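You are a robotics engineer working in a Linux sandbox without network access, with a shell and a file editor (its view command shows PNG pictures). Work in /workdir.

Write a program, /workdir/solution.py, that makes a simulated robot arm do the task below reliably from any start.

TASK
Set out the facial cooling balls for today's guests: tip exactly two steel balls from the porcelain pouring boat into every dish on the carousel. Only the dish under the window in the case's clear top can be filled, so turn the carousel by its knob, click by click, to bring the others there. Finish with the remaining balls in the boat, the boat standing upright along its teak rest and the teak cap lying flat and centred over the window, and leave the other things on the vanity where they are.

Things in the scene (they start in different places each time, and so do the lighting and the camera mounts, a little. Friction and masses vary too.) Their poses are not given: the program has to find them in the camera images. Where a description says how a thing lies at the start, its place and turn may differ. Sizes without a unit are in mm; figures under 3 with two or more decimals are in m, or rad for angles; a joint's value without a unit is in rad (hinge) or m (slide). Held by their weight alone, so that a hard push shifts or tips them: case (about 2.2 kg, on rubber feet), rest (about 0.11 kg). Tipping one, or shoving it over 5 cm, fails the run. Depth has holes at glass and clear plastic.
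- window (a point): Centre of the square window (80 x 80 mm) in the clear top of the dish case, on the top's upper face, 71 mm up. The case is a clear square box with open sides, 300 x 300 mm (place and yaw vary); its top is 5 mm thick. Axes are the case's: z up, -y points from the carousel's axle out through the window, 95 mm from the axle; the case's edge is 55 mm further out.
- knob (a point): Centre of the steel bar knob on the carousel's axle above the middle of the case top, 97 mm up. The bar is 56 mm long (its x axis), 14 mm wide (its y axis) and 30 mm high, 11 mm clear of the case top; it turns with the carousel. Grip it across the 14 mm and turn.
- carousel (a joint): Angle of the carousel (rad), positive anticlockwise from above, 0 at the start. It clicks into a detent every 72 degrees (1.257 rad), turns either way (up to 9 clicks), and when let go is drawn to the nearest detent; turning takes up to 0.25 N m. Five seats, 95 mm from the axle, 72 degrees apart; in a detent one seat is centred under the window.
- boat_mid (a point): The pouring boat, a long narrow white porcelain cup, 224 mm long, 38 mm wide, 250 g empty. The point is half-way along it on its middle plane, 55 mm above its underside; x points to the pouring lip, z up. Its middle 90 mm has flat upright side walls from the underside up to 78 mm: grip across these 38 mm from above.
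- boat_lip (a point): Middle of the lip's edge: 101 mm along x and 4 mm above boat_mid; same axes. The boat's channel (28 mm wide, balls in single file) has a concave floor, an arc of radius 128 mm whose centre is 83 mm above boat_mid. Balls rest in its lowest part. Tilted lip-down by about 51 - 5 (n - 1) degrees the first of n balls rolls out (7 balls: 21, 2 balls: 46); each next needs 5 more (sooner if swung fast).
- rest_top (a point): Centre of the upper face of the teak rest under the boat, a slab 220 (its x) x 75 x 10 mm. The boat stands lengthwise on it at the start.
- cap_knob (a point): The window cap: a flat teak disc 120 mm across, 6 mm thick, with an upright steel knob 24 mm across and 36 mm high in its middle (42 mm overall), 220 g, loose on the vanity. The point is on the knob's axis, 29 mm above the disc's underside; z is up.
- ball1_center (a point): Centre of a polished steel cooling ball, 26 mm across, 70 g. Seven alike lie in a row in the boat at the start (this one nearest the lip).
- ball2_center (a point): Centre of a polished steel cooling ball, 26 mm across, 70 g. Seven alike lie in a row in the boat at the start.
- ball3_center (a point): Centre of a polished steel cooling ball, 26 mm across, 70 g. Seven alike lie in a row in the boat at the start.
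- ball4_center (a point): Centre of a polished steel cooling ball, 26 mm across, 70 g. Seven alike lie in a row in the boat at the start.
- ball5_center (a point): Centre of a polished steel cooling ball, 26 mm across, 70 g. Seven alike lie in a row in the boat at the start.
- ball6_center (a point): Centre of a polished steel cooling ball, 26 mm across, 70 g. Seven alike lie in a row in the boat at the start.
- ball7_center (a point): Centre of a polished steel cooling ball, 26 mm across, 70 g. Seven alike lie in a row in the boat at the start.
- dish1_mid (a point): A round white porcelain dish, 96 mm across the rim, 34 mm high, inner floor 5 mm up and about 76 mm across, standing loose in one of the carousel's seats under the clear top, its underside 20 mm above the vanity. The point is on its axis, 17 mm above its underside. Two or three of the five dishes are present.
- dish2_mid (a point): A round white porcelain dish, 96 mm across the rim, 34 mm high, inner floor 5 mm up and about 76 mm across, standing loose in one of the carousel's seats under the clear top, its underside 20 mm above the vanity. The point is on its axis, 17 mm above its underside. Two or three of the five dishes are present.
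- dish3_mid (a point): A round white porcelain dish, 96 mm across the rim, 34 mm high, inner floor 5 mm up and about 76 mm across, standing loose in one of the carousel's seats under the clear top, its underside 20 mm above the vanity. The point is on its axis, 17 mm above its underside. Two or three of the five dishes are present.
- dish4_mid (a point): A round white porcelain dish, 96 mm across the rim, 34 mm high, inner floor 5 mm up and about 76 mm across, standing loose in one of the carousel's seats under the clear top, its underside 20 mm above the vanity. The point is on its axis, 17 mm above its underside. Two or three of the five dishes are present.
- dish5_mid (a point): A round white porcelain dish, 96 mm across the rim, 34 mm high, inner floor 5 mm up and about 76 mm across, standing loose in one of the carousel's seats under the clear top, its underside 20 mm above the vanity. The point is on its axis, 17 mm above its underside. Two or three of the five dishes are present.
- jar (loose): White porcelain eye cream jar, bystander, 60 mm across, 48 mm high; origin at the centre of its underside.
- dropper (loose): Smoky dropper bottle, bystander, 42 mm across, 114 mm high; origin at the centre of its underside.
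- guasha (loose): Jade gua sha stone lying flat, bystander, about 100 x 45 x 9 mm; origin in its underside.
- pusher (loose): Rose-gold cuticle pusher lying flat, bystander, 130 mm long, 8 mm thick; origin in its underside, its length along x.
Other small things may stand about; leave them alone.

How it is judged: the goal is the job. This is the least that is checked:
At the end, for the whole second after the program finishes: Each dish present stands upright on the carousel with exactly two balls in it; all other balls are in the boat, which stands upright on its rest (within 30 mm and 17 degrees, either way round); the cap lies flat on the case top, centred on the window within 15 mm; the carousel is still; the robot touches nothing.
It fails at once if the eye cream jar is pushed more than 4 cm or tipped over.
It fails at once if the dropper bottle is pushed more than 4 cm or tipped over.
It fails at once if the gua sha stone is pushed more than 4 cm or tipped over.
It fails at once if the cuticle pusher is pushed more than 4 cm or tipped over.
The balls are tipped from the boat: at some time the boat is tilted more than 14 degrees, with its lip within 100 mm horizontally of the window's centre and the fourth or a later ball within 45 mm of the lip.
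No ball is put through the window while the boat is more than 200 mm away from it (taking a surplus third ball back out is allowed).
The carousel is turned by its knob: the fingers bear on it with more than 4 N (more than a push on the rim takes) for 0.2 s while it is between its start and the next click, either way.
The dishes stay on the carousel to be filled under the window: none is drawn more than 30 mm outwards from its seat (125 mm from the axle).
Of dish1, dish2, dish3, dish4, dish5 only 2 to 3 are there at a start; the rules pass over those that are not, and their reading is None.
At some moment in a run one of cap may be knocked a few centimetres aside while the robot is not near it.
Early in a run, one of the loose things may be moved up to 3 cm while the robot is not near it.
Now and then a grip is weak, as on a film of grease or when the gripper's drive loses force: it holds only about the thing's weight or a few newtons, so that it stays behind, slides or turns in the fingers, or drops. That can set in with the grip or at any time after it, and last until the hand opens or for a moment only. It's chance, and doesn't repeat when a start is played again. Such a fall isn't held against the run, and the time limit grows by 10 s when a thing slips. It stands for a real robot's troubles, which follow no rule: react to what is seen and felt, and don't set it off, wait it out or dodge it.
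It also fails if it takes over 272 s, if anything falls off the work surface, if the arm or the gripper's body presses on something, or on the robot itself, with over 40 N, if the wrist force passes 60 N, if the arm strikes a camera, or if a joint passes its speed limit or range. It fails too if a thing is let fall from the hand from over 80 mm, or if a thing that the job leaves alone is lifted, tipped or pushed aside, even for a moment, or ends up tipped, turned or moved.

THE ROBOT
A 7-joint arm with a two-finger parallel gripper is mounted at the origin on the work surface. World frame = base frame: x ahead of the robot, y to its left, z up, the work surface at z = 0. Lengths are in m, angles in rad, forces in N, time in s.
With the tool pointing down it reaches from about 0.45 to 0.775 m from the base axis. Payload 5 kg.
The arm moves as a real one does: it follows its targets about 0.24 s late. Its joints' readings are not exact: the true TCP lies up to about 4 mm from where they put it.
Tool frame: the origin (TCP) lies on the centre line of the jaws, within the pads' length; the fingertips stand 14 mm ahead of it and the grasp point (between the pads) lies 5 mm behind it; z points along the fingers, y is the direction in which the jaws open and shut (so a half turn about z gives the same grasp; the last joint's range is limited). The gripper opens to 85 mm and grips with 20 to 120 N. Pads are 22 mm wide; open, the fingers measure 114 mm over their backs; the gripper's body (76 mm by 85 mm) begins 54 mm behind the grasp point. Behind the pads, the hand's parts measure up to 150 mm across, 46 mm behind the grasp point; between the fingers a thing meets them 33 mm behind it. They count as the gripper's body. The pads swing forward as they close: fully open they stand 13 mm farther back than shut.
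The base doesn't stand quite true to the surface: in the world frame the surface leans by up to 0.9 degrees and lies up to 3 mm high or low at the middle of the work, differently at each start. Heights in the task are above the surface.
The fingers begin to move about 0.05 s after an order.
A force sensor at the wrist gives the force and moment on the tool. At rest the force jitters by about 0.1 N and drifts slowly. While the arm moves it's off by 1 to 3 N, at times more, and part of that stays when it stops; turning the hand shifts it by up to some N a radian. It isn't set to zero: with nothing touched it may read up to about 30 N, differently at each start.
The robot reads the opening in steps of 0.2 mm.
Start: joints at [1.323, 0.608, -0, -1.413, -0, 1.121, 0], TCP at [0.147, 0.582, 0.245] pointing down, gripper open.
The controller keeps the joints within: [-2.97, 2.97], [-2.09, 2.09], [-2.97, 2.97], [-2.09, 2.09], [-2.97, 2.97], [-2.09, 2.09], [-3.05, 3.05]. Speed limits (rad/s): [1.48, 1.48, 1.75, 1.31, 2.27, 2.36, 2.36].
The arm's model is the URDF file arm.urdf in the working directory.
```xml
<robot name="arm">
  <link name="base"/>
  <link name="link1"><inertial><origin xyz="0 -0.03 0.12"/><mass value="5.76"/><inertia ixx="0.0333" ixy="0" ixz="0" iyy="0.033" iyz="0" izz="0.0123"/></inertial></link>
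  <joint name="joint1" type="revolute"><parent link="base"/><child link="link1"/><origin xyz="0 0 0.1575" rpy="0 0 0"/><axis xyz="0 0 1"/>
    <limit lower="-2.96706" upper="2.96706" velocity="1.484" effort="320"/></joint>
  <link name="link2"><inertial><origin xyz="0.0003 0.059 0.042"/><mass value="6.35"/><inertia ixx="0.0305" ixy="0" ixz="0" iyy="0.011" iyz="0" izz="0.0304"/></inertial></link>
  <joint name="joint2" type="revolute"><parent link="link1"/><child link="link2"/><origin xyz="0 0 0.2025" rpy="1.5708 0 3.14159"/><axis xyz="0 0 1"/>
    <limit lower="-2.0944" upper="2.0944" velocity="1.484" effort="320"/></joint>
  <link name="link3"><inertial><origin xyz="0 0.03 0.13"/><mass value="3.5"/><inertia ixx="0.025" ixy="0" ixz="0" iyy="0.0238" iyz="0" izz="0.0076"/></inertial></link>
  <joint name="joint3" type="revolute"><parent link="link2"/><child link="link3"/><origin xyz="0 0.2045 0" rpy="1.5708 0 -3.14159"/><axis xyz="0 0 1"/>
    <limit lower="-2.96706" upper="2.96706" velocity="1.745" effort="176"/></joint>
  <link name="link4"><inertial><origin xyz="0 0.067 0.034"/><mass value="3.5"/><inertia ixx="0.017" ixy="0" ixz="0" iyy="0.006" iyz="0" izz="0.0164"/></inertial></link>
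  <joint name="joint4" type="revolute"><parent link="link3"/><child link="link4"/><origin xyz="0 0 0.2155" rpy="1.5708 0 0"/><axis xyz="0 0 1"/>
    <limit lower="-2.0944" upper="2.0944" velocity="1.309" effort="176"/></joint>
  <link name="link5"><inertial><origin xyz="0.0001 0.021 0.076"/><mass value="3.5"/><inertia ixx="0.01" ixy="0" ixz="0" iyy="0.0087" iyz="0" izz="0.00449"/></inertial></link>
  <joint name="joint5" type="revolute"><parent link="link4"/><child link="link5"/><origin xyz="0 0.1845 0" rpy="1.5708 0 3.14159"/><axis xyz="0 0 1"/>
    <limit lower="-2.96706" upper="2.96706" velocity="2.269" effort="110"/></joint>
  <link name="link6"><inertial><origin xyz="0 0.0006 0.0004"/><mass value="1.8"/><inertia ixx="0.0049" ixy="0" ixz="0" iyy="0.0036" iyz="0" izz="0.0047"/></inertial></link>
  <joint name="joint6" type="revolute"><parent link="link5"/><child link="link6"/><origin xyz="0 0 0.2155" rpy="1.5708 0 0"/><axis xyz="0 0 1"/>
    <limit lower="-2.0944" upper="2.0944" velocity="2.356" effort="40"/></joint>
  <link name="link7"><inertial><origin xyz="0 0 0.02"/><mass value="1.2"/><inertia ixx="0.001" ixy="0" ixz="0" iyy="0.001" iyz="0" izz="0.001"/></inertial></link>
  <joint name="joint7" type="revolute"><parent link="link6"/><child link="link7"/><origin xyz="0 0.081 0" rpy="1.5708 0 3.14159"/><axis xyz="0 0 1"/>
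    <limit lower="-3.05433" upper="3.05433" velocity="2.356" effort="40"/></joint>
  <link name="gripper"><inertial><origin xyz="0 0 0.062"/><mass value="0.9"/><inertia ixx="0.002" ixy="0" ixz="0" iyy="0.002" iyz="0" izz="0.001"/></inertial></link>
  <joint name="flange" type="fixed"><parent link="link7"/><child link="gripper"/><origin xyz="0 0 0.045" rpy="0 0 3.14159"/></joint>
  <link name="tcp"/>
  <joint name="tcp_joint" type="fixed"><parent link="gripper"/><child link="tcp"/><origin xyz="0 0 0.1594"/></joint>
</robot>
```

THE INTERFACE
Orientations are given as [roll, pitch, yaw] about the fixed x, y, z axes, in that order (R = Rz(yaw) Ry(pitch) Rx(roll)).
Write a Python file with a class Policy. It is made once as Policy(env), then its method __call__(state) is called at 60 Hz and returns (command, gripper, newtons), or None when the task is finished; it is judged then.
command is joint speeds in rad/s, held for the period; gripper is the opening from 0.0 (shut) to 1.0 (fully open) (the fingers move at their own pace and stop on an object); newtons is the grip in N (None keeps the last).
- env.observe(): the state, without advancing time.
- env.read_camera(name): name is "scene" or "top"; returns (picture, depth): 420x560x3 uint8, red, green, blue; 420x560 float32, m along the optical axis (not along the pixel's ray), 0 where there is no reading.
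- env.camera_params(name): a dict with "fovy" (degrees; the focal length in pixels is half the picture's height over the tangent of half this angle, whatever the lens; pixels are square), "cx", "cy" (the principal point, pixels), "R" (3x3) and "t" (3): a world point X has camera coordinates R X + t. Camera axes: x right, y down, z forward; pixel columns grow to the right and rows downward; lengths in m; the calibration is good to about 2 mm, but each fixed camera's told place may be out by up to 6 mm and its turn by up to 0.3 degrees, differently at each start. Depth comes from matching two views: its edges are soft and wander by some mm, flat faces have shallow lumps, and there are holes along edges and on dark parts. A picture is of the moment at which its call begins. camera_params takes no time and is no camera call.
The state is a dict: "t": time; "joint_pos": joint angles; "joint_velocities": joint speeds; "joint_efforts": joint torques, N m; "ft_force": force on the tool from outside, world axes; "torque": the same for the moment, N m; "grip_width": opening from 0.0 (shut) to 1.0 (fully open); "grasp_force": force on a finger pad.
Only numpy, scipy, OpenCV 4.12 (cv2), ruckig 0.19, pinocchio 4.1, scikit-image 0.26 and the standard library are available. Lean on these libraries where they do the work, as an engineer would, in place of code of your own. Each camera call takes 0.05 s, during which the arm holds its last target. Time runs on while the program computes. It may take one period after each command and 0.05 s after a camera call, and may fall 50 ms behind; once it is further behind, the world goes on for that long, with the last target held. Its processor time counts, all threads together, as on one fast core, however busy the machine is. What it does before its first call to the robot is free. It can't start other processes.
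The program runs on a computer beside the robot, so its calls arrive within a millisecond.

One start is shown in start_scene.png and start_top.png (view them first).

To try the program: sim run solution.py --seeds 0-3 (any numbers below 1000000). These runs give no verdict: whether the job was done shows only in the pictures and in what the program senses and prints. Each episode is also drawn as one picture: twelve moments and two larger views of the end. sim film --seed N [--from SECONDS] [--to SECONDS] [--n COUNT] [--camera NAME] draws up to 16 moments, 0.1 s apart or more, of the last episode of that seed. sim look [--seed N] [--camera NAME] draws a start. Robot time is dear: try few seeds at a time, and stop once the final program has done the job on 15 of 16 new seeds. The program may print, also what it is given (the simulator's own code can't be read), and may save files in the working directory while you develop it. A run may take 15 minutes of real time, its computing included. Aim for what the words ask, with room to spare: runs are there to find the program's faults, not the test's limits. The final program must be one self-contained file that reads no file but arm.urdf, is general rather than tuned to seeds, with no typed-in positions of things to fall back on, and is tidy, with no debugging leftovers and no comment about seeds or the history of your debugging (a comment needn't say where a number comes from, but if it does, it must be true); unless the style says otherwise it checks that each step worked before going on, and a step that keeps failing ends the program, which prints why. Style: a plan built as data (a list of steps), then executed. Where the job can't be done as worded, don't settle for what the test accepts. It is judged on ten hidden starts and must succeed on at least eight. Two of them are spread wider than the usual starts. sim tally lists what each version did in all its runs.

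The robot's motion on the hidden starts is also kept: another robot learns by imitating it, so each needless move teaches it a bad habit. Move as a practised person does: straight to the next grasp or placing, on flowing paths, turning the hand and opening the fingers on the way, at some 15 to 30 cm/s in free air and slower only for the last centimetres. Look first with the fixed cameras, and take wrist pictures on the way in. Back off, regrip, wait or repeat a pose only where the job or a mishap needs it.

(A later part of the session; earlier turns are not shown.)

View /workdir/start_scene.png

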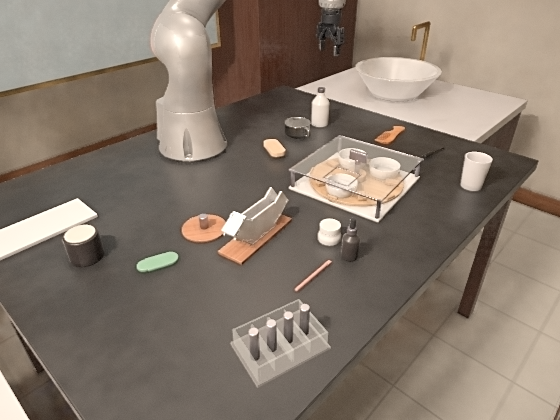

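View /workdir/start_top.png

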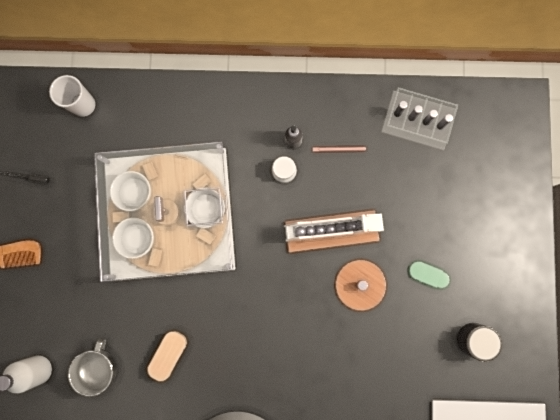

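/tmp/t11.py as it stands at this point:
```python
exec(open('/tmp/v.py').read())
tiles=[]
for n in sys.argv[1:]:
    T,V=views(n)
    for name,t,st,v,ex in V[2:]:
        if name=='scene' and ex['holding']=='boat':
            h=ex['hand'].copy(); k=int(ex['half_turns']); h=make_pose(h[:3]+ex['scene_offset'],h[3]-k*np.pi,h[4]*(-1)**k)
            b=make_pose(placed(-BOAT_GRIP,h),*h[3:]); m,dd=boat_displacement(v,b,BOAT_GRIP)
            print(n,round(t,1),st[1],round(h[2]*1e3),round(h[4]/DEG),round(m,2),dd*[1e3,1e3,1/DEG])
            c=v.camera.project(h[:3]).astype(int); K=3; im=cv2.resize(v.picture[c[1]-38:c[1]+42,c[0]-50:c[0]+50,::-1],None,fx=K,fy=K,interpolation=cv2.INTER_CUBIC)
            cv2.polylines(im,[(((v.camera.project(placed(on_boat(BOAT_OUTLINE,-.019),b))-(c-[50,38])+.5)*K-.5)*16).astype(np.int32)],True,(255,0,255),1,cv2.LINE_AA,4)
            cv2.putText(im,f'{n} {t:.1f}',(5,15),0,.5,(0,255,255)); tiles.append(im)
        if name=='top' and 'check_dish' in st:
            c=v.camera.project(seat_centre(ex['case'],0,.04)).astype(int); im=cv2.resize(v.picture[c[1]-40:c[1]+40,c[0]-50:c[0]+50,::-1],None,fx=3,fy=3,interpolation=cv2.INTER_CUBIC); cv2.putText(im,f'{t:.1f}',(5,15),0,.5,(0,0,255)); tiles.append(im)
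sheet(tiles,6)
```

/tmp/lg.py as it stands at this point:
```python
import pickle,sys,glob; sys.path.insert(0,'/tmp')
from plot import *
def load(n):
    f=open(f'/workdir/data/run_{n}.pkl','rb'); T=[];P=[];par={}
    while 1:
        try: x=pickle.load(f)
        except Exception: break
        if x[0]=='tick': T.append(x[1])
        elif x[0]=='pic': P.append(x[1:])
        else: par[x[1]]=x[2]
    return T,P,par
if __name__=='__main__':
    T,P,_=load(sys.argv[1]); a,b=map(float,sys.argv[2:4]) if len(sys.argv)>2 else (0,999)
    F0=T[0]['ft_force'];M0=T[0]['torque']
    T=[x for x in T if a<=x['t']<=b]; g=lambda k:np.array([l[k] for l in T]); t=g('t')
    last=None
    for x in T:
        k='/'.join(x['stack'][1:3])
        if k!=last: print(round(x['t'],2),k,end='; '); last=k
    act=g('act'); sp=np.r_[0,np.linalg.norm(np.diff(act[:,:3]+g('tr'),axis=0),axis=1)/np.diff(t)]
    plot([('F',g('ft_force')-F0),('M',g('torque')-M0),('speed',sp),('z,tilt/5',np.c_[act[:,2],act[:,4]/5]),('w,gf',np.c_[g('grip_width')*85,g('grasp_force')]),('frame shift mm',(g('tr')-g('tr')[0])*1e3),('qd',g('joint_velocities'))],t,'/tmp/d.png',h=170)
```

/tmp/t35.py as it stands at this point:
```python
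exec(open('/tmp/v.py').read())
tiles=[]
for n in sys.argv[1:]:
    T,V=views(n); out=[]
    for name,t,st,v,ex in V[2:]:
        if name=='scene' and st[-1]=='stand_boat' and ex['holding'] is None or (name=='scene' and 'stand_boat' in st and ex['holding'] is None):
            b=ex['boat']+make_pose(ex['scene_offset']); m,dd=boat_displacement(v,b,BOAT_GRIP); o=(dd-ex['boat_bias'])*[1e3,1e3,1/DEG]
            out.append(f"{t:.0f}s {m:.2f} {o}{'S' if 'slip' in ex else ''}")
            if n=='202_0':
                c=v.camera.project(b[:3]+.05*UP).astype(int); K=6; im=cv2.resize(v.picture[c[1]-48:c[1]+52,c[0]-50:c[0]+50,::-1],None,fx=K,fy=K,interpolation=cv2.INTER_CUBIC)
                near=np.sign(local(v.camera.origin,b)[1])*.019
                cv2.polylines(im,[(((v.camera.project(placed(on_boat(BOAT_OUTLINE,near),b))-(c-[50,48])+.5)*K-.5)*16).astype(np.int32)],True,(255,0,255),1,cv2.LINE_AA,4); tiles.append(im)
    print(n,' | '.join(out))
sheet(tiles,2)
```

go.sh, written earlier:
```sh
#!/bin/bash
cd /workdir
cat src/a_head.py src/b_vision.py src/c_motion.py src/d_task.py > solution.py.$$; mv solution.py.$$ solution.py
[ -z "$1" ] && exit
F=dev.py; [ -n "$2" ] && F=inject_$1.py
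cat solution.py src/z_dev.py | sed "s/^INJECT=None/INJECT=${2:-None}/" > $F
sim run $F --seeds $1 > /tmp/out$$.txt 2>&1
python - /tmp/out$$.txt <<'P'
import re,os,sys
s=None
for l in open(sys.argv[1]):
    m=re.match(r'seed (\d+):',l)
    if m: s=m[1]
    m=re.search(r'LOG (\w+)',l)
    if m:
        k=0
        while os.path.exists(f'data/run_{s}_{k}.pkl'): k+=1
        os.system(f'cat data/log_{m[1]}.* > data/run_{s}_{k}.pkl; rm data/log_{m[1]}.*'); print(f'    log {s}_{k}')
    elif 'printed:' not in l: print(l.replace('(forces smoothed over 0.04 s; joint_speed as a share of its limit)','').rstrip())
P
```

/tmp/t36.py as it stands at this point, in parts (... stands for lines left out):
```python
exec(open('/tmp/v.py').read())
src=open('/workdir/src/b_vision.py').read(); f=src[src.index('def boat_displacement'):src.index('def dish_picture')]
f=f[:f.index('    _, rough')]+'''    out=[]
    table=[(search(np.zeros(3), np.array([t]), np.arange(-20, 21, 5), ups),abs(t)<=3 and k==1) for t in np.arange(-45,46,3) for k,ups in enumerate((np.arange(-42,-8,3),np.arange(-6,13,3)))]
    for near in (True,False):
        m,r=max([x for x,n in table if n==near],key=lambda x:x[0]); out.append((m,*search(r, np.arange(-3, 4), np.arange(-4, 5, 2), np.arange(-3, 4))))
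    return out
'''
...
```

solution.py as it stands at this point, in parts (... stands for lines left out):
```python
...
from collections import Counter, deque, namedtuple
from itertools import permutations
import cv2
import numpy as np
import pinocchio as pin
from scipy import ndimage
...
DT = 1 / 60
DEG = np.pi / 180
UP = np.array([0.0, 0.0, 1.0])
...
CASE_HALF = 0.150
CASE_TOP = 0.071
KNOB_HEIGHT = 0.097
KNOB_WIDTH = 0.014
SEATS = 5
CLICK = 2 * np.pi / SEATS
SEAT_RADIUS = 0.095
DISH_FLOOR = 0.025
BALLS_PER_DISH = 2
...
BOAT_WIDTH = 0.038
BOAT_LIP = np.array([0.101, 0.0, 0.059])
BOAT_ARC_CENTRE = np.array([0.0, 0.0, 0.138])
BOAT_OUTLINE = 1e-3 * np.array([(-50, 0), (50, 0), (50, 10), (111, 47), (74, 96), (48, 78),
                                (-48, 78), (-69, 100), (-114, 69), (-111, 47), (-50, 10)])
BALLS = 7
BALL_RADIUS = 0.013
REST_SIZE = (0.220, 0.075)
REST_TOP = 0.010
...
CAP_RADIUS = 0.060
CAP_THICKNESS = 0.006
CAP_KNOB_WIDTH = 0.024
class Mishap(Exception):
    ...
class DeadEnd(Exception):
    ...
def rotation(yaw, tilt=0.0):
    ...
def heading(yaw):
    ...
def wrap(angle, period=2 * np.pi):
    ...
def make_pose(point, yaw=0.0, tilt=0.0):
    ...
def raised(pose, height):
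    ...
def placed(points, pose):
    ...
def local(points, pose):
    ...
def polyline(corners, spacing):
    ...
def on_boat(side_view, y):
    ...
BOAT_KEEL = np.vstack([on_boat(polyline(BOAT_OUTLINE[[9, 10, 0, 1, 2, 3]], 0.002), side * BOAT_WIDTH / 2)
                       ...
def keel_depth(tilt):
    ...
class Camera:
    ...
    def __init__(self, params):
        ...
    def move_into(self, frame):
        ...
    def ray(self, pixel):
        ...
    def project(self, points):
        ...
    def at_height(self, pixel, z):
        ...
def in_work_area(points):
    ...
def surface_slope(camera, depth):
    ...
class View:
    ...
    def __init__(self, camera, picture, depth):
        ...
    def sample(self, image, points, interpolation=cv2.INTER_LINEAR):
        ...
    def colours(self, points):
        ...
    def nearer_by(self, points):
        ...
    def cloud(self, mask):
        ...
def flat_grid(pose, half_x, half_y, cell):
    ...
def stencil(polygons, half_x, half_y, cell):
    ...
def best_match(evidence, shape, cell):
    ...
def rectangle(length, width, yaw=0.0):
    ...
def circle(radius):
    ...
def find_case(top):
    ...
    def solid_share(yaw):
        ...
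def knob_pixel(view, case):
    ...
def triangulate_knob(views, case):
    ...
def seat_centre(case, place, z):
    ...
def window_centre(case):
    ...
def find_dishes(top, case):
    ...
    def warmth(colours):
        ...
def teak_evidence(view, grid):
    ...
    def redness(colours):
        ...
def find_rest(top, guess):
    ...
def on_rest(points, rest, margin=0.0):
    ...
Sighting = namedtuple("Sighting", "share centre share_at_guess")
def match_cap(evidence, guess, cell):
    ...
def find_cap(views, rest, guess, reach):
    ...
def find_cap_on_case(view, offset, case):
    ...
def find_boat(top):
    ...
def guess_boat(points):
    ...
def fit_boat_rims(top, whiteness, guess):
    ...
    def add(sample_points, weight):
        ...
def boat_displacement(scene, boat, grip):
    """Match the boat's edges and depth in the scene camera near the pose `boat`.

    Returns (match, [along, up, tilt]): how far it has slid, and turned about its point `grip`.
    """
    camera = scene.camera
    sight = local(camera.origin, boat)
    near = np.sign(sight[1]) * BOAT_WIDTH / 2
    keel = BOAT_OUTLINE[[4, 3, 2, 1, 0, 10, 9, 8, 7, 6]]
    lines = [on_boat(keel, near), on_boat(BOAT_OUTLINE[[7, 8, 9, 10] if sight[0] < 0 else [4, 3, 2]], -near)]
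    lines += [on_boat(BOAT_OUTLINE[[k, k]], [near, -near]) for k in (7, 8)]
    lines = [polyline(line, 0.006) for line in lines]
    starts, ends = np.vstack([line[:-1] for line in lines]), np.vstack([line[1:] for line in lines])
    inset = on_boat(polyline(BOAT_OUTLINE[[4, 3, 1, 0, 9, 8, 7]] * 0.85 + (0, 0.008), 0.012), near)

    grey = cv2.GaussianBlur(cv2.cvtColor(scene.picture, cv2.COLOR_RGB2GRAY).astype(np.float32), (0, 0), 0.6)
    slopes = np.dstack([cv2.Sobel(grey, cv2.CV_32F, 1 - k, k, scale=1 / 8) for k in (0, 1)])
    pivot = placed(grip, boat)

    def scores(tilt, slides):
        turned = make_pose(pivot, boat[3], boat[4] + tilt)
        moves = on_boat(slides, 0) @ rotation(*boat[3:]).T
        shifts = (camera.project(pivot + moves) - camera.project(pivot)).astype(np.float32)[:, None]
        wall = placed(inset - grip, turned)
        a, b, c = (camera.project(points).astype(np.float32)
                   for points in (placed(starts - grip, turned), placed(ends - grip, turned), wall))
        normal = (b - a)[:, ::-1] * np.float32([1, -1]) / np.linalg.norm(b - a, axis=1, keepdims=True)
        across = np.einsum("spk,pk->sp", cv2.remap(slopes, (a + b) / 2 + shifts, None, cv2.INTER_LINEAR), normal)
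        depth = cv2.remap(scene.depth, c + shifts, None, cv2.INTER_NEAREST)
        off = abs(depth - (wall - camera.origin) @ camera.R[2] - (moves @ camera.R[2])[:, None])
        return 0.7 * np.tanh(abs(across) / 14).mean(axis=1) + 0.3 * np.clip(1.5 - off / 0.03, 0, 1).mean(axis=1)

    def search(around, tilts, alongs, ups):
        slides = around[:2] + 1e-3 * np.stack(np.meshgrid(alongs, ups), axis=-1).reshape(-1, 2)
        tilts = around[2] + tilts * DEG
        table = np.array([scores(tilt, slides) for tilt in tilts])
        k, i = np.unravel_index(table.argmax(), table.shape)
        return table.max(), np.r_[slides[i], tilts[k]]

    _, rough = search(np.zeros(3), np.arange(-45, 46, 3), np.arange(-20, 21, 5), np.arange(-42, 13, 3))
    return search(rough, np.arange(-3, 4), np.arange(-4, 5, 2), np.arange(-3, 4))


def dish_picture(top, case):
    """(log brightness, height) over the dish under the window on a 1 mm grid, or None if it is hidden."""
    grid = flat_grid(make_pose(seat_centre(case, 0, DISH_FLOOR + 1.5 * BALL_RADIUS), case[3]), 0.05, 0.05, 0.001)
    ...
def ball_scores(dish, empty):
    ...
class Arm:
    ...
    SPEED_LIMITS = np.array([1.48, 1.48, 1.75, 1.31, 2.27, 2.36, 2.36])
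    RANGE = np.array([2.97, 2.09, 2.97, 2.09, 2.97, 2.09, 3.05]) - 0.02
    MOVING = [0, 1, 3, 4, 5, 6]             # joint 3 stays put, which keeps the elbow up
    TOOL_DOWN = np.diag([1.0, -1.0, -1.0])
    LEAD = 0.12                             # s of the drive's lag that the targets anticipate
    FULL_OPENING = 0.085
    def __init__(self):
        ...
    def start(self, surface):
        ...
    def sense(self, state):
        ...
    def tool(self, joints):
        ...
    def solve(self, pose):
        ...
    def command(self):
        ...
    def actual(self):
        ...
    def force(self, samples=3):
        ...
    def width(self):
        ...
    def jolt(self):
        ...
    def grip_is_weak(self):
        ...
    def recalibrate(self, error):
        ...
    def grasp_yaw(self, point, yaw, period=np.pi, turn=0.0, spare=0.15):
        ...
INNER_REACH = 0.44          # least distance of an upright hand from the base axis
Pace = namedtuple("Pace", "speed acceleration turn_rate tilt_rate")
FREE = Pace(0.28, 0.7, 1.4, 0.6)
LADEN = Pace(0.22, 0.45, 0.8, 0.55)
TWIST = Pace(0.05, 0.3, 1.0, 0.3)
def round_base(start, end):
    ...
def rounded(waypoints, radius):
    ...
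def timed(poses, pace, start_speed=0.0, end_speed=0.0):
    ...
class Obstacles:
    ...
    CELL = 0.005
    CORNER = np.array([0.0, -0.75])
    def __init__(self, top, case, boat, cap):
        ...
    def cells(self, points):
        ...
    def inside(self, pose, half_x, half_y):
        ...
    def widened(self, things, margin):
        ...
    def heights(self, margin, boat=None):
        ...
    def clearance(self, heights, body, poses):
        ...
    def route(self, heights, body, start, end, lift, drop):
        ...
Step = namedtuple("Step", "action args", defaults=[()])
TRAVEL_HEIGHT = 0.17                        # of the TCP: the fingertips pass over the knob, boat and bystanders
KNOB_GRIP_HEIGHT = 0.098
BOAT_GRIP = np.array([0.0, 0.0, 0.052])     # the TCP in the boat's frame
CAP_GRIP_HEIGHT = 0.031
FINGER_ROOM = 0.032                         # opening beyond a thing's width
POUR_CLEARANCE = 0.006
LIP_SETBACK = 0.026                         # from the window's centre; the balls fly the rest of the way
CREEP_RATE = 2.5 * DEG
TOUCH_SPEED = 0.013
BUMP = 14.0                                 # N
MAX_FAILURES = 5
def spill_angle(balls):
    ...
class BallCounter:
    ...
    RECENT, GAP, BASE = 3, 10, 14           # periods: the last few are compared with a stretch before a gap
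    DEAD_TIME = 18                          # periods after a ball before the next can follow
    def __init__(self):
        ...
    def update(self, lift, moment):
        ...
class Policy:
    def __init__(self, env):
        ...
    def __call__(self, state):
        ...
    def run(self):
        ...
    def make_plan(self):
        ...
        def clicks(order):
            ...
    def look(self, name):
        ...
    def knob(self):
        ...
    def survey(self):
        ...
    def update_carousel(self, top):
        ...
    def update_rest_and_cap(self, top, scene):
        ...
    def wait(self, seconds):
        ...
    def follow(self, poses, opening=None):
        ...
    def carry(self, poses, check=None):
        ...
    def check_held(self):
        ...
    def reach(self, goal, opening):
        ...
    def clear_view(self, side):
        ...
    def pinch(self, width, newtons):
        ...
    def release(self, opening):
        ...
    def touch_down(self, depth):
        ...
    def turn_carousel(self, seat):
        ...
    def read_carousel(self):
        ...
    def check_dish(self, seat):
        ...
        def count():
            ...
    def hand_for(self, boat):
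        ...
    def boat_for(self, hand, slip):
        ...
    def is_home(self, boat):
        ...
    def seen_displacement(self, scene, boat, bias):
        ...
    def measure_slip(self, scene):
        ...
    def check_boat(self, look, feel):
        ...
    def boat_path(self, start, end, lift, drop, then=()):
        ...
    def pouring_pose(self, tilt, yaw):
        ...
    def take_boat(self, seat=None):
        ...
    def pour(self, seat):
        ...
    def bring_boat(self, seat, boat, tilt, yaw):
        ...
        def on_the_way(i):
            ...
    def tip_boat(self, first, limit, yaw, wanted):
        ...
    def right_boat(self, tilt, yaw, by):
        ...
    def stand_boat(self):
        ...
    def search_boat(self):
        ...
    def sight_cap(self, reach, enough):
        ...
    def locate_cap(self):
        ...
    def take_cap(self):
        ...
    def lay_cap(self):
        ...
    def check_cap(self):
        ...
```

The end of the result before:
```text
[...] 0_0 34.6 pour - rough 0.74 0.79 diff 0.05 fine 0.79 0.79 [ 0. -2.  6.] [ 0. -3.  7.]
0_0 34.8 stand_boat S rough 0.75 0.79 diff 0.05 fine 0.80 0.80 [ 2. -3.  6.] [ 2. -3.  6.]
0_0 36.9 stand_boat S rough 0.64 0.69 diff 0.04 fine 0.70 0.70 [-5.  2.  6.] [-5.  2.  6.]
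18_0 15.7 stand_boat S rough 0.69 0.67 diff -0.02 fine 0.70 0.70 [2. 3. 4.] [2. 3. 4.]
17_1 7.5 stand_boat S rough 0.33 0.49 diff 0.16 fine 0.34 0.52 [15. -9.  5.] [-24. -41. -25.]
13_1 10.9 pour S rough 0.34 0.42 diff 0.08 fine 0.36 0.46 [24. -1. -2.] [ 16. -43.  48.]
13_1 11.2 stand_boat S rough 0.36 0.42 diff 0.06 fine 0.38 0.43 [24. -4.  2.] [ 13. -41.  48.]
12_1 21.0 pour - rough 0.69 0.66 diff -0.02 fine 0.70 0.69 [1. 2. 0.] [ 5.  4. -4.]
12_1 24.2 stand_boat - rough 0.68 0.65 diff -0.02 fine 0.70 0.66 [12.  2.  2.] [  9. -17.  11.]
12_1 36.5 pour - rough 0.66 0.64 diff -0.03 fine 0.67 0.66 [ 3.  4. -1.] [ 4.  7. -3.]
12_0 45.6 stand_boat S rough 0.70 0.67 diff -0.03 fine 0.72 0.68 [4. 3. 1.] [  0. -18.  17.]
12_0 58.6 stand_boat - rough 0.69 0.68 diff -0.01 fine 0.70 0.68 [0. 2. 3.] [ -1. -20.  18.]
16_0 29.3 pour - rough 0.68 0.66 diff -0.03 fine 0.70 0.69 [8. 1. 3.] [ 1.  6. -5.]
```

```bash
cd /workdir && python /tmp/t11.py 203_0; python /tmp/lg.py 203_0 46 59
```

View /tmp/d.png

```text
203_0 5.8 take_boat 62 0 0.67 [4. 5. 2.]
203_0 6.3 pour 89 0 0.74 [2. 6. 1.]
203_0 8.2 pour 127 15 0.75 [0. 8. 1.]
203_0 13.1 pour 140 18 0.75 [0. 8. 0.]
203_0 15.3 stand_boat 137 0 0.67 [3. 9. 1.]
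203_0 26.8 take_boat 62 0 0.7 [ 4.  8. -1.]
203_0 27.3 pour 89 0 0.77 [4. 5. 0.]
203_0 29.4 pour 135 25 0.8 [2. 3. 1.]
203_0 33.9 pour 149 27 0.8 [2. 2. 2.]
203_0 36.0 stand_boat 120 0 0.67 [2. 7. 1.]
203_0 49.4 take_boat 62 0 0.69 [1. 8. 1.]
203_0 49.9 pour 89 0 0.77 [4. 4. 1.]
203_0 52.3 pour 145 35 0.83 [2. 4. 0.]
203_0 54.7 pour 155 31 0.79 [3. 1. 5.]
203_0 57.0 stand_boat 121 0 0.65 [4. 5. 5.]
46.0 take_boat/reach; 48.6 take_boat/pinch; 49.38 pour/bring_boat; 52.33 pour/tip_boat; 54.28 pour/right_boat; 54.68 stand_boat/carry; 57.52 stand_boat/touch_down; 58.23 stand_boat/release; 58.45 take_cap/reach;
```

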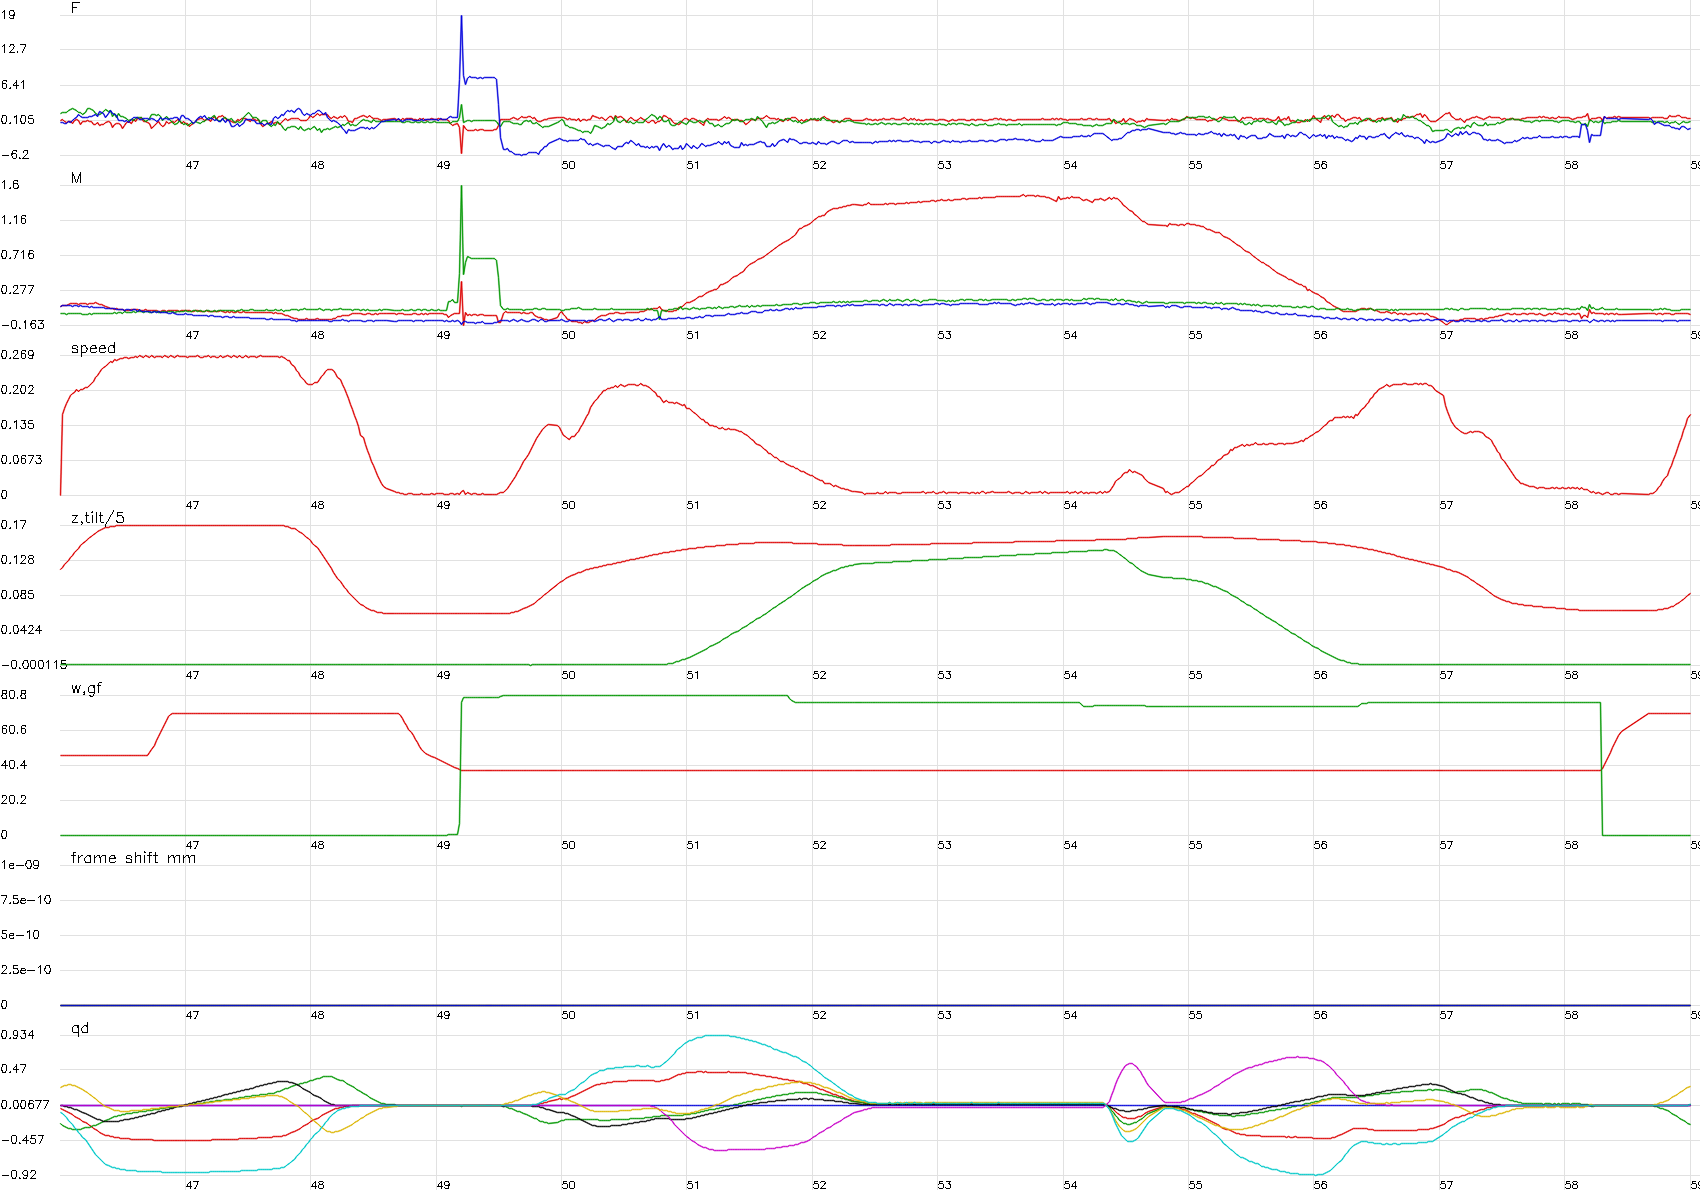

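```bash
cd /workdir && python - <<'E'
exec(open('/tmp/ed.py').read())
b=Ed('b_vision.py')
b.rep('''    def search(around, tilts, alongs, ups):
''','''    def search(around, tilts, alongs, ups, tilt_cost=0.0):
''')
b.rep('''        table = np.array([scores(tilt, slides) for tilt in tilts])
''','''        table = np.array([scores(tilt, slides) - tilt_cost * abs(tilt) for tilt in tilts])
''')
b.rep('''    _, rough = search(np.zeros(3), np.arange(-45, 46, 3), np.arange(-20, 21, 5), np.arange(-42, 13, 3))
''','''    # Seen end-on the outline is ambiguous, so a large turn has to fit clearly better than none.
    _, rough = search(np.zeros(3), np.arange(-45, 46, 3), np.arange(-20, 21, 5), np.arange(-42, 13, 3), 0.17)
''')
E
./go.sh; python /tmp/t35.py 202_0 203_0 0_0; python /tmp/t11.py 0_0 | tail -6; awk 'length>120' solution.py; python -m pyflakes solution.py 2>&1 | head; sed -n 98,112p src/a_head.py; cat src/b_vision.py
```

View /workdir/pics/film_56_203.png

```text
202_0 20s 0.63 [3. 1. 1.] | 42s 0.64 [ 3. -5.  1.]
203_0 17s 0.68 [-1.  1.  2.] | 38s 0.68 [-4.  0.  1.] | 58s 0.68 [1. 0. 0.]
0_0 11s 0.70 [-7.  2.  3.]S | 23s 0.69 [-3.  0.  3.]S | 38s 0.69 [3. 3. 0.]S
0_0 21.2 stand_boat 86 -2 0.67 [-12.   3.   2.]
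0_0 31.6 pour 88 0 0.7 [-7.  5.  1.]
0_0 33.3 pour 151 25 0.8 [-3.  2.  1.]
0_0 34.6 pour 150 19 0.79 [ 0. -3.  7.]
0_0 34.8 stand_boat 150 18 0.8 [ 2. -3.  6.]
0_0 36.9 stand_boat 92 -6 0.7 [-5.  2.  6.]
    """Points of the boat's side view (x, z), at the distance y from its middle plane."""
    return np.insert(np.asarray(side_view, float), 1, y, axis=1)


# Points along both lower edges of the boat
BOAT_KEEL = np.vstack([on_boat(polyline(BOAT_OUTLINE[[9, 10, 0, 1, 2, 3]], 0.002), side * BOAT_WIDTH / 2)
                       for side in (-1, 1)])


def keel_depth(tilt):
    """How far the tilted boat's lowest point lies below its origin."""
    return -(on_boat(BOAT_OUTLINE, 0) @ rotation(0, tilt).T)[:, 2].min()


# ---------------------------------------------------------------------------------- cameras

class Camera:
    """Pinhole model of a fixed camera."""

    def __init__(self, params):
        self.focal = 210 / np.tan(params["fovy"] * DEG / 2)
        self.centre = np.array([params["cx"], params["cy"]])
        self.R = np.array(params["R"])
        self.origin = -self.R.T @ params["t"]
        self.pixels = np.stack(np.meshgrid(np.arange(560.0), np.arange(420.0)), axis=-1)
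        self.rays = self.ray(self.pixels).astype(np.float32)

    def move_into(self, frame):
        self.R = self.R @ frame.rotation
        self.origin = frame.actInv(self.origin)
        self.rays = self.rays @ frame.rotation.astype(np.float32)

    def ray(self, pixel):
        """Direction through a pixel, scaled to unit depth."""
        return (pixel - self.centre) / self.focal @ self.R[:2] + self.R[2]

    def project(self, points):
        seen = (points - self.origin) @ self.R.T
        return seen[..., :2] / seen[..., 2:] * self.focal + self.centre

    def at_height(self, pixel, z):
        ray = self.ray(pixel)
        return self.origin + ray * (z - self.origin[2]) / ray[..., 2:]


def in_work_area(points):
    return (abs(points[..., 0] - 0.58) < 0.3) & (abs(points[..., 1]) < 0.5)


def surface_slope(camera, depth):
    """Slope (dz/dx, dz/dy) of the vanity in a depth picture."""
    points = (camera.origin + camera.rays[::3, ::3] * depth[::3, ::3, None]).reshape(-1, 3)
    points = points[in_work_area(points) & (abs(points[:, 2]) < 0.035)]
    terms = np.c_[points[:, :2], np.ones(len(points))]
    inliers = slice(None)
    for tolerance in (0.010, 0.006, 0.005, 0.005):
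        plane = np.linalg.lstsq(terms[inliers], points[inliers, 2], rcond=None)[0]
        inliers = abs(terms @ plane - points[:, 2]) < tolerance
    return plane[:2]


class View:
    """One picture, its depth rescaled so that the vanity lies at z = 0."""

    def __init__(self, camera, picture, depth):
        self.camera, self.picture = camera, picture
        rays, coarse = camera.rays[::6, ::6], depth[::6, ::6]
        points = camera.origin + rays * coarse[..., None]
        bare = in_work_area(points) & (abs(points[..., 2]) < 0.025)
        self.depth = depth * np.float32(np.median(-camera.origin[2] / (rays[bare, 2] * coarse[bare])))
        self.hole = depth == 0
        self.height = np.where(self.hole, 0, np.float32(camera.origin[2]) + camera.rays[..., 2] * self.depth)
        self.bare_colour = np.median(picture[::6, ::6][bare], axis=0)

    def sample(self, image, points, interpolation=cv2.INTER_LINEAR):
        """Values of `image` where the points (an array of rows x columns x 3) appear."""
        pixels = self.camera.project(points).astype(np.float32)
        return cv2.remap(image, pixels, None, interpolation, borderMode=cv2.BORDER_REPLICATE)

    def colours(self, points):
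        return self.sample(self.picture, points).astype(np.float32)

    def nearer_by(self, points):
        """How far in front of the points the camera sees something; NaN without a reading."""
        depth = self.sample(self.depth, points, cv2.INTER_NEAREST)
        return np.where(depth > 0, (points - self.camera.origin) @ self.camera.R[2] - depth, np.nan)

    def cloud(self, mask):
        return self.camera.origin + self.camera.rays[mask] * self.depth[mask][:, None]


def flat_grid(pose, half_x, half_y, cell):
    """Grid of points in the x-y plane of a pose; columns run along x, rows along y."""
    nx, ny = round(half_x / cell), round(half_y / cell)
    x, y = np.meshgrid(np.arange(-nx, nx + 1) * cell, np.arange(-ny, ny + 1) * cell)
    return placed(np.stack([x, y, np.zeros_like(x)], axis=-1), pose)


def stencil(polygons, half_x, half_y, cell):
    """Picture of the union of plane polygons, laid out like flat_grid."""
    half = np.array([round(half_x / cell), round(half_y / cell)])
    fine = np.zeros(3 * (2 * half[::-1] + 1), np.uint8)
    for polygon in polygons:
        corners = np.round(16 * (3 * (polygon / cell + half) + 1)).astype(np.int32)
        cv2.fillPoly(fine, [corners], 255, shift=4)
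    return cv2.resize(fine, tuple(2 * half + 1), interpolation=cv2.INTER_AREA) / np.float32(255)


def best_match(evidence, shape, cell):
    """Mean evidence under a stencil at its best place, and that place from the grid's middle."""
    scores = cv2.matchTemplate(evidence.astype(np.float32), shape, cv2.TM_CCORR) / shape.sum()
    best = scores.max()
    peak = ndimage.center_of_mass(np.maximum(scores - (best - 0.03), 0))
    return best, (np.array(peak) - (np.array(scores.shape) - 1) / 2)[::-1] * cell


def rectangle(length, width, yaw=0.0):
    corners = np.array([(1, 1), (-1, 1), (-1, -1), (1, -1)]) * (length / 2, width / 2)
    return corners @ rotation(yaw)[:2, :2].T


def circle(radius):
    angles = np.arange(36) * 10 * DEG
    return radius * np.c_[np.cos(angles), np.sin(angles)]


# ---------------------------------------------------------------------------------- finding things

def find_case(top):
    """Pose of the case (origin on the vanity, under the axle) from the hole its clear top leaves in the depth."""
    holes = cv2.morphologyEx(top.hole.astype(np.uint8), cv2.MORPH_OPEN, np.ones((3, 3), np.uint8))
    for outline in cv2.findContours(holes, cv2.RETR_EXTERNAL, cv2.CHAIN_APPROX_NONE)[0]:
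        edge = top.camera.at_height(outline[:, 0].astype(float), CASE_TOP)
        centre, size, angle = cv2.minAreaRect(edge[:, :2].astype(np.float32))
        if np.allclose(size, 2 * CASE_HALF, atol=0.05):
            break
    else:
        raise DeadEnd("the case is not in view")
    case = make_pose([*centre, 0], angle * DEG)
    case[:2] = top.camera.at_height(knob_pixel(top, case), KNOB_HEIGHT)[:2]
    for _ in range(3):
        x, y, _ = local(edge, case).T
        trends = [sign * np.polyfit(along[side], across[side], 1)[0]
                  for along, across, sign in ((x, y, 1), (x, -y, -1), (y, x, -1), (y, -x, 1))
                  for side in [(abs(across - CASE_HALF) < 0.012) & (abs(along) < 0.13)] if side.sum() > 20]
        case[3] += np.median(trends)

    def solid_share(yaw):
        window = make_pose(window_centre(make_pose(case[:3], yaw)), yaw)
        return np.isfinite(top.nearer_by(flat_grid(window, 0.03, 0.03, 0.005))).mean()

    case[3] = wrap(max(case[3] + np.arange(4) * np.pi / 2, key=solid_share))
    return case


def knob_pixel(view, case):
    """Middle of the knob's island of depth readings amid the clear top."""
    high = view.height > CASE_TOP - 0.005
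    near = np.linalg.norm(view.cloud(high)[:, :2] - case[:2], axis=1) < 0.06
    if near.sum() < 40:
        raise DeadEnd("the knob is not in view")
    return view.camera.pixels[high][near].mean(axis=0)


def triangulate_knob(views, case):
    """The knob's place by the cameras' lines of sight and its known height."""
    rows, values = [1.6 * UP], [1.6 * KNOB_HEIGHT]
    for view in views:
        ray = view.camera.ray(knob_pixel(view, case))
        across = np.eye(3) - np.outer(ray, ray) / (ray @ ray)
        rows += list(across)
        values += list(across @ view.camera.origin)
    return np.linalg.lstsq(np.array(rows), np.array(values), rcond=None)[0]


def seat_centre(case, place, z):
    """Centre of the seat that lies `place` clicks anticlockwise from the window."""
    return case[:3] + SEAT_RADIUS * heading(case[3] - np.pi / 2 + place * CLICK) + z * UP


def window_centre(case):
    return seat_centre(case, 0, CASE_TOP)


def find_dishes(top, case):
    """For each place round the axle: 1 for a white dish, -1 for bare wood, 0 where the view is blocked."""
    def warmth(colours):
        return (colours[..., 0] - colours[..., 2]) / (colours.sum(axis=-1) + 1)

    found = []
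    for place in range(SEATS):
        grid = flat_grid(make_pose(seat_centre(case, place, 0.04), case[3]), 0.024, 0.024, 0.004)
        free = ~(top.nearer_by(grid) > 0.045)
        wooden = warmth(top.colours(grid)) - warmth(top.bare_colour) > 0.032
        found.append(0 if free.mean() < 0.4 else -1 if wooden[free].mean() > 0.5 else 1)
    return np.array(found)


def teak_evidence(view, grid):
    """1 where a grid point shows teak, -1 where it shows something else, 0 where it is hidden."""
    def redness(colours):
        return (colours[..., 0] - colours[..., 1]) / (colours.sum(axis=-1) + 1)

    teak = np.clip((redness(view.colours(grid)) - redness(view.bare_colour) - 0.04) / 0.025, -1, 1)
    nearer = view.nearer_by(grid)
    teak[nearer < -0.04] = -1
    hidden = cv2.morphologyEx((~(nearer < 0.02)).astype(np.uint8), cv2.MORPH_OPEN, np.ones((2, 2), np.uint8))
    return np.where(cv2.dilate(hidden, np.ones((3, 3), np.uint8)), 0, teak)


def find_rest(top, guess):
    """Share of the rest that is seen, and the pose of its upper face, near a guess."""
    cell = 0.002
    guess = make_pose([*guess[:2], REST_TOP], guess[3])
    evidence = teak_evidence(top, flat_grid(guess, 0.15, 0.085, cell))
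    turns = np.arange(-9, 10, 1.5) * DEG
    matches = [best_match(evidence, stencil([rectangle(*REST_SIZE, turn)], 0.12, 0.06, cell), cell)
               for turn in turns]
    best = int(np.argmax([score for score, _ in matches]))
    score, shift = matches[best]
    return score, make_pose(placed(np.r_[shift, 0], guess), guess[3] + turns[best])


def on_rest(points, rest, margin=0.0):
    return (abs(local(points, rest)[..., :2]) < np.array(REST_SIZE) / 2 + margin).all(axis=-1)


Sighting = namedtuple("Sighting", "share centre share_at_guess")


def match_cap(evidence, guess, cell):
    disc = stencil([circle(CAP_RADIUS)], 0.062, 0.062, cell)
    share, shift = best_match(evidence, disc, cell)
    border = (len(evidence) - len(disc)) // 2
    at_guess = (evidence[border:-border, border:-border] * disc).sum() / disc.sum()
    return Sighting(share, guess + np.r_[shift, 0], at_guess)


def find_cap(views, rest, guess, reach):
    """The cap lying on the vanity within `reach` of a guess, by its colour; views are (view, its offset) pairs."""
    cell = 0.002 if reach < 0.15 else 0.004
    guess = np.r_[guess[:2], 0]
    grid = flat_grid(make_pose(guess + CAP_THICKNESS * UP), reach + CAP_RADIUS, reach + CAP_RADIUS, cell)
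    evidence = np.clip(sum(teak_evidence(view, grid + offset) for view, offset in views), -1, 1)
    evidence[on_rest(grid, rest, 0.004)] = -0.3
    evidence[np.hypot(grid[..., 0], grid[..., 1]) > 0.88] = -1
    return match_cap(evidence, guess, cell)


def find_cap_on_case(view, offset, case):
    """The cap lying on the case near the window, where it gives depth readings and the clear top gives none."""
    cell = 0.002
    window = window_centre(case)
    nearer = view.nearer_by(flat_grid(make_pose(window + CAP_THICKNESS * UP + offset), 0.15, 0.15, cell))
    return match_cap(np.where(nearer > 0.1, 0, np.where(nearer > -0.03, 1, -1)), window, cell)


def find_boat(top):
    """Pose of the boat standing upright in the open, or None."""
    tall = cv2.morphologyEx((top.height > 0.03).astype(np.uint8), cv2.MORPH_CLOSE, np.ones((3, 3), np.uint8))
    tall[top.height > 0.135] = 0
    tall = cv2.morphologyEx(tall, cv2.MORPH_OPEN, np.ones((5, 5), np.uint8))
    _, labels, stats, _ = cv2.connectedComponentsWithStats(tall)
    whiteness = top.picture.min(axis=2).astype(np.float32)
    blobs = (top.cloud((labels == label) & (top.height > 0.03))
             for label in np.nonzero(stats[1:, cv2.CC_STAT_AREA] > 900)[0] + 1)
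    best = (60, None)
    for guess in (guess for blob in blobs for guess in guess_boat(blob)):
        best = max(best, fit_boat_rims(top, whiteness, guess), key=lambda fit: fit[0])
        if best[0] > 120:
            break
    return best[1]


def guess_boat(points):
    """Rough boat poses for a blob of depth points, anchored at its highest end, the covered tail."""
    if len(points) < 300 or not in_work_area(points.mean(axis=0)):
        return []
    size = cv2.minAreaRect(points[:, :2].astype(np.float32))[1]
    if not (0.19 < max(size) < 0.38 and min(size) < 0.2):
        return []
    tail = np.median(points[points[:, 2] > np.percentile(points[:, 2], 92)], axis=0)
    towards = np.median(points[np.linalg.norm(points[:, :2] - tail[:2], axis=1) < 0.16], axis=0) - tail
    yaw = np.arctan2(towards[1], towards[0])
    return [make_pose([*(tail + 0.078 * heading(yaw + turn))[:2], REST_TOP], yaw + turn + flip)
            for flip in (0, np.pi) for turn in (0, -16 * DEG, 16 * DEG)]


def fit_boat_rims(top, whiteness, guess):
    """Refine a boat pose so that its rims, lip and tail cover lie on bright lines; returns (contrast, pose)."""
    points, weights = [], []

    def add(sample_points, weight):
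        points.append(sample_points)
        weights.append(np.full(len(sample_points), weight / len(sample_points)))

    rim = polyline(BOAT_OUTLINE[[4, 5, 6]], 0.008)
    for side in (-1, 1):
        for y, weight in ((0.0165, 0.5), (0.0105, -0.3), (0.0225, -0.2)):
            add(on_boat(rim, side * y), weight)
    across = np.linspace(-0.012, 0.012, 5)
    for x, z, weight in ((-0.111, 0.071, 0.2), (-0.118, 0.069, -0.2), (-0.066, 0.100, 0.12), (-0.058, 0.100, -0.12),
                         (0.103, 0.057, 0.2), (0.112, 0.057, -0.2)):
        add(on_boat([(x, z)] * 5, across), weight)
    points, weights = np.vstack(points), np.concatenate(weights)

    boat = guess.copy()
    for step, turn, n in ((0.003, 1.5 * DEG, 6), (0.001, 0.5 * DEG, 3)):
        steps = np.arange(-n, n + 1)
        shifts = flat_grid(make_pose([0, 0, 0], boat[3]), n * step, n * step, step).reshape(-1, 1, 3)
        scores = np.array([top.sample(whiteness, placed(points, boat + [0, 0, 0, k * turn, 0]) + shifts) @ weights
                           for k in steps])
        k, i = np.unravel_index(scores.argmax(), scores.shape)
        boat += make_pose(shifts[i, 0], steps[k] * turn)
    return scores.max(), boat


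def boat_displacement(scene, boat, grip):
    """Match the boat's edges and depth in the scene camera near the pose `boat`.

    Returns (match, [along, up, tilt]): how far it has slid, and turned about its point `grip`.
    """
    camera = scene.camera
    sight = local(camera.origin, boat)
    near = np.sign(sight[1]) * BOAT_WIDTH / 2
    keel = BOAT_OUTLINE[[4, 3, 2, 1, 0, 10, 9, 8, 7, 6]]
    lines = [on_boat(keel, near), on_boat(BOAT_OUTLINE[[7, 8, 9, 10] if sight[0] < 0 else [4, 3, 2]], -near)]
    lines += [on_boat(BOAT_OUTLINE[[k, k]], [near, -near]) for k in (7, 8)]
    lines = [polyline(line, 0.006) for line in lines]
    starts, ends = np.vstack([line[:-1] for line in lines]), np.vstack([line[1:] for line in lines])
    inset = on_boat(polyline(BOAT_OUTLINE[[4, 3, 1, 0, 9, 8, 7]] * 0.85 + (0, 0.008), 0.012), near)

    grey = cv2.GaussianBlur(cv2.cvtColor(scene.picture, cv2.COLOR_RGB2GRAY).astype(np.float32), (0, 0), 0.6)
    slopes = np.dstack([cv2.Sobel(grey, cv2.CV_32F, 1 - k, k, scale=1 / 8) for k in (0, 1)])
    pivot = placed(grip, boat)

    def scores(tilt, slides):
        turned = make_pose(pivot, boat[3], boat[4] + tilt)
        moves = on_boat(slides, 0) @ rotation(*boat[3:]).T
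        shifts = (camera.project(pivot + moves) - camera.project(pivot)).astype(np.float32)[:, None]
        wall = placed(inset - grip, turned)
        a, b, c = (camera.project(points).astype(np.float32)
                   for points in (placed(starts - grip, turned), placed(ends - grip, turned), wall))
        normal = (b - a)[:, ::-1] * np.float32([1, -1]) / np.linalg.norm(b - a, axis=1, keepdims=True)
        across = np.einsum("spk,pk->sp", cv2.remap(slopes, (a + b) / 2 + shifts, None, cv2.INTER_LINEAR), normal)
        depth = cv2.remap(scene.depth, c + shifts, None, cv2.INTER_NEAREST)
        off = abs(depth - (wall - camera.origin) @ camera.R[2] - (moves @ camera.R[2])[:, None])
        return 0.7 * np.tanh(abs(across) / 14).mean(axis=1) + 0.3 * np.clip(1.5 - off / 0.03, 0, 1).mean(axis=1)

    def search(around, tilts, alongs, ups, tilt_cost=0.0):
        slides = around[:2] + 1e-3 * np.stack(np.meshgrid(alongs, ups), axis=-1).reshape(-1, 2)
        tilts = around[2] + tilts * DEG
        table = np.array([scores(tilt, slides) - tilt_cost * abs(tilt) for tilt in tilts])
        k, i = np.unravel_index(table.argmax(), table.shape)
        return table.max(), np.r_[slides[i], tilts[k]]

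    # Seen end-on the outline is ambiguous, so a large turn has to fit clearly better than none.
    _, rough = search(np.zeros(3), np.arange(-45, 46, 3), np.arange(-20, 21, 5), np.arange(-42, 13, 3), 0.17)
    return search(rough, np.arange(-3, 4), np.arange(-4, 5, 2), np.arange(-3, 4))


def dish_picture(top, case):
    """(log brightness, height) over the dish under the window on a 1 mm grid, or None if it is hidden."""
    grid = flat_grid(make_pose(seat_centre(case, 0, DISH_FLOOR + 1.5 * BALL_RADIUS), case[3]), 0.05, 0.05, 0.001)
    height = top.nearer_by(grid).astype(np.float32)
    middle = height[np.hypot(*np.mgrid[-50:51, -50:51]) < 36]
    if (middle > 0.06).any() or np.isnan(middle).mean() > 0.3:
        return None
    return np.log(top.sample(top.picture, grid, cv2.INTER_CUBIC).mean(axis=-1, dtype=np.float32) + 20), height


def ball_scores(dish, empty):
    """Scores of the best ball candidates in a dish picture, about 1 for a ball.

    Against the picture of the empty dish, a ball is a raised spot with a glint amid a dark ring.
    """
    shade = cv2.GaussianBlur(dish[0] - empty[0], (0, 0), 1.5)
    shade -= np.percentile(shade[15:-15, 15:-15], 70)
    ring = (abs(np.hypot(*np.mgrid[-10:11, -10:11]) - 8) < 1.5).astype(np.float32)
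    around = cv2.filter2D(shade, -1, ring / ring.sum())
    rise = dish[1] - empty[1]
    read = cv2.GaussianBlur(np.isfinite(rise).astype(np.float32), (0, 0), 3)
    rise = cv2.GaussianBlur(np.nan_to_num(rise), (0, 0), 3) / np.maximum(read, 0.3)
    score = np.clip(rise / 0.018, 0, 1.2) * np.sqrt(np.clip((shade - around) / 0.35, 0, 1.2)
                                                    * np.clip(-around / 0.3, 0, 1))
    rows, columns = np.indices(score.shape)
    score[np.hypot(rows - 50, columns - 50) > 37] = 0
    scores = []
    for _ in range(BALLS_PER_DISH + 2):
        row, column = np.unravel_index(score.argmax(), score.shape)
        scores.append(score[row, column])
        score[np.hypot(rows - row, columns - column) < 20] = 0
    return np.array(scores)
```

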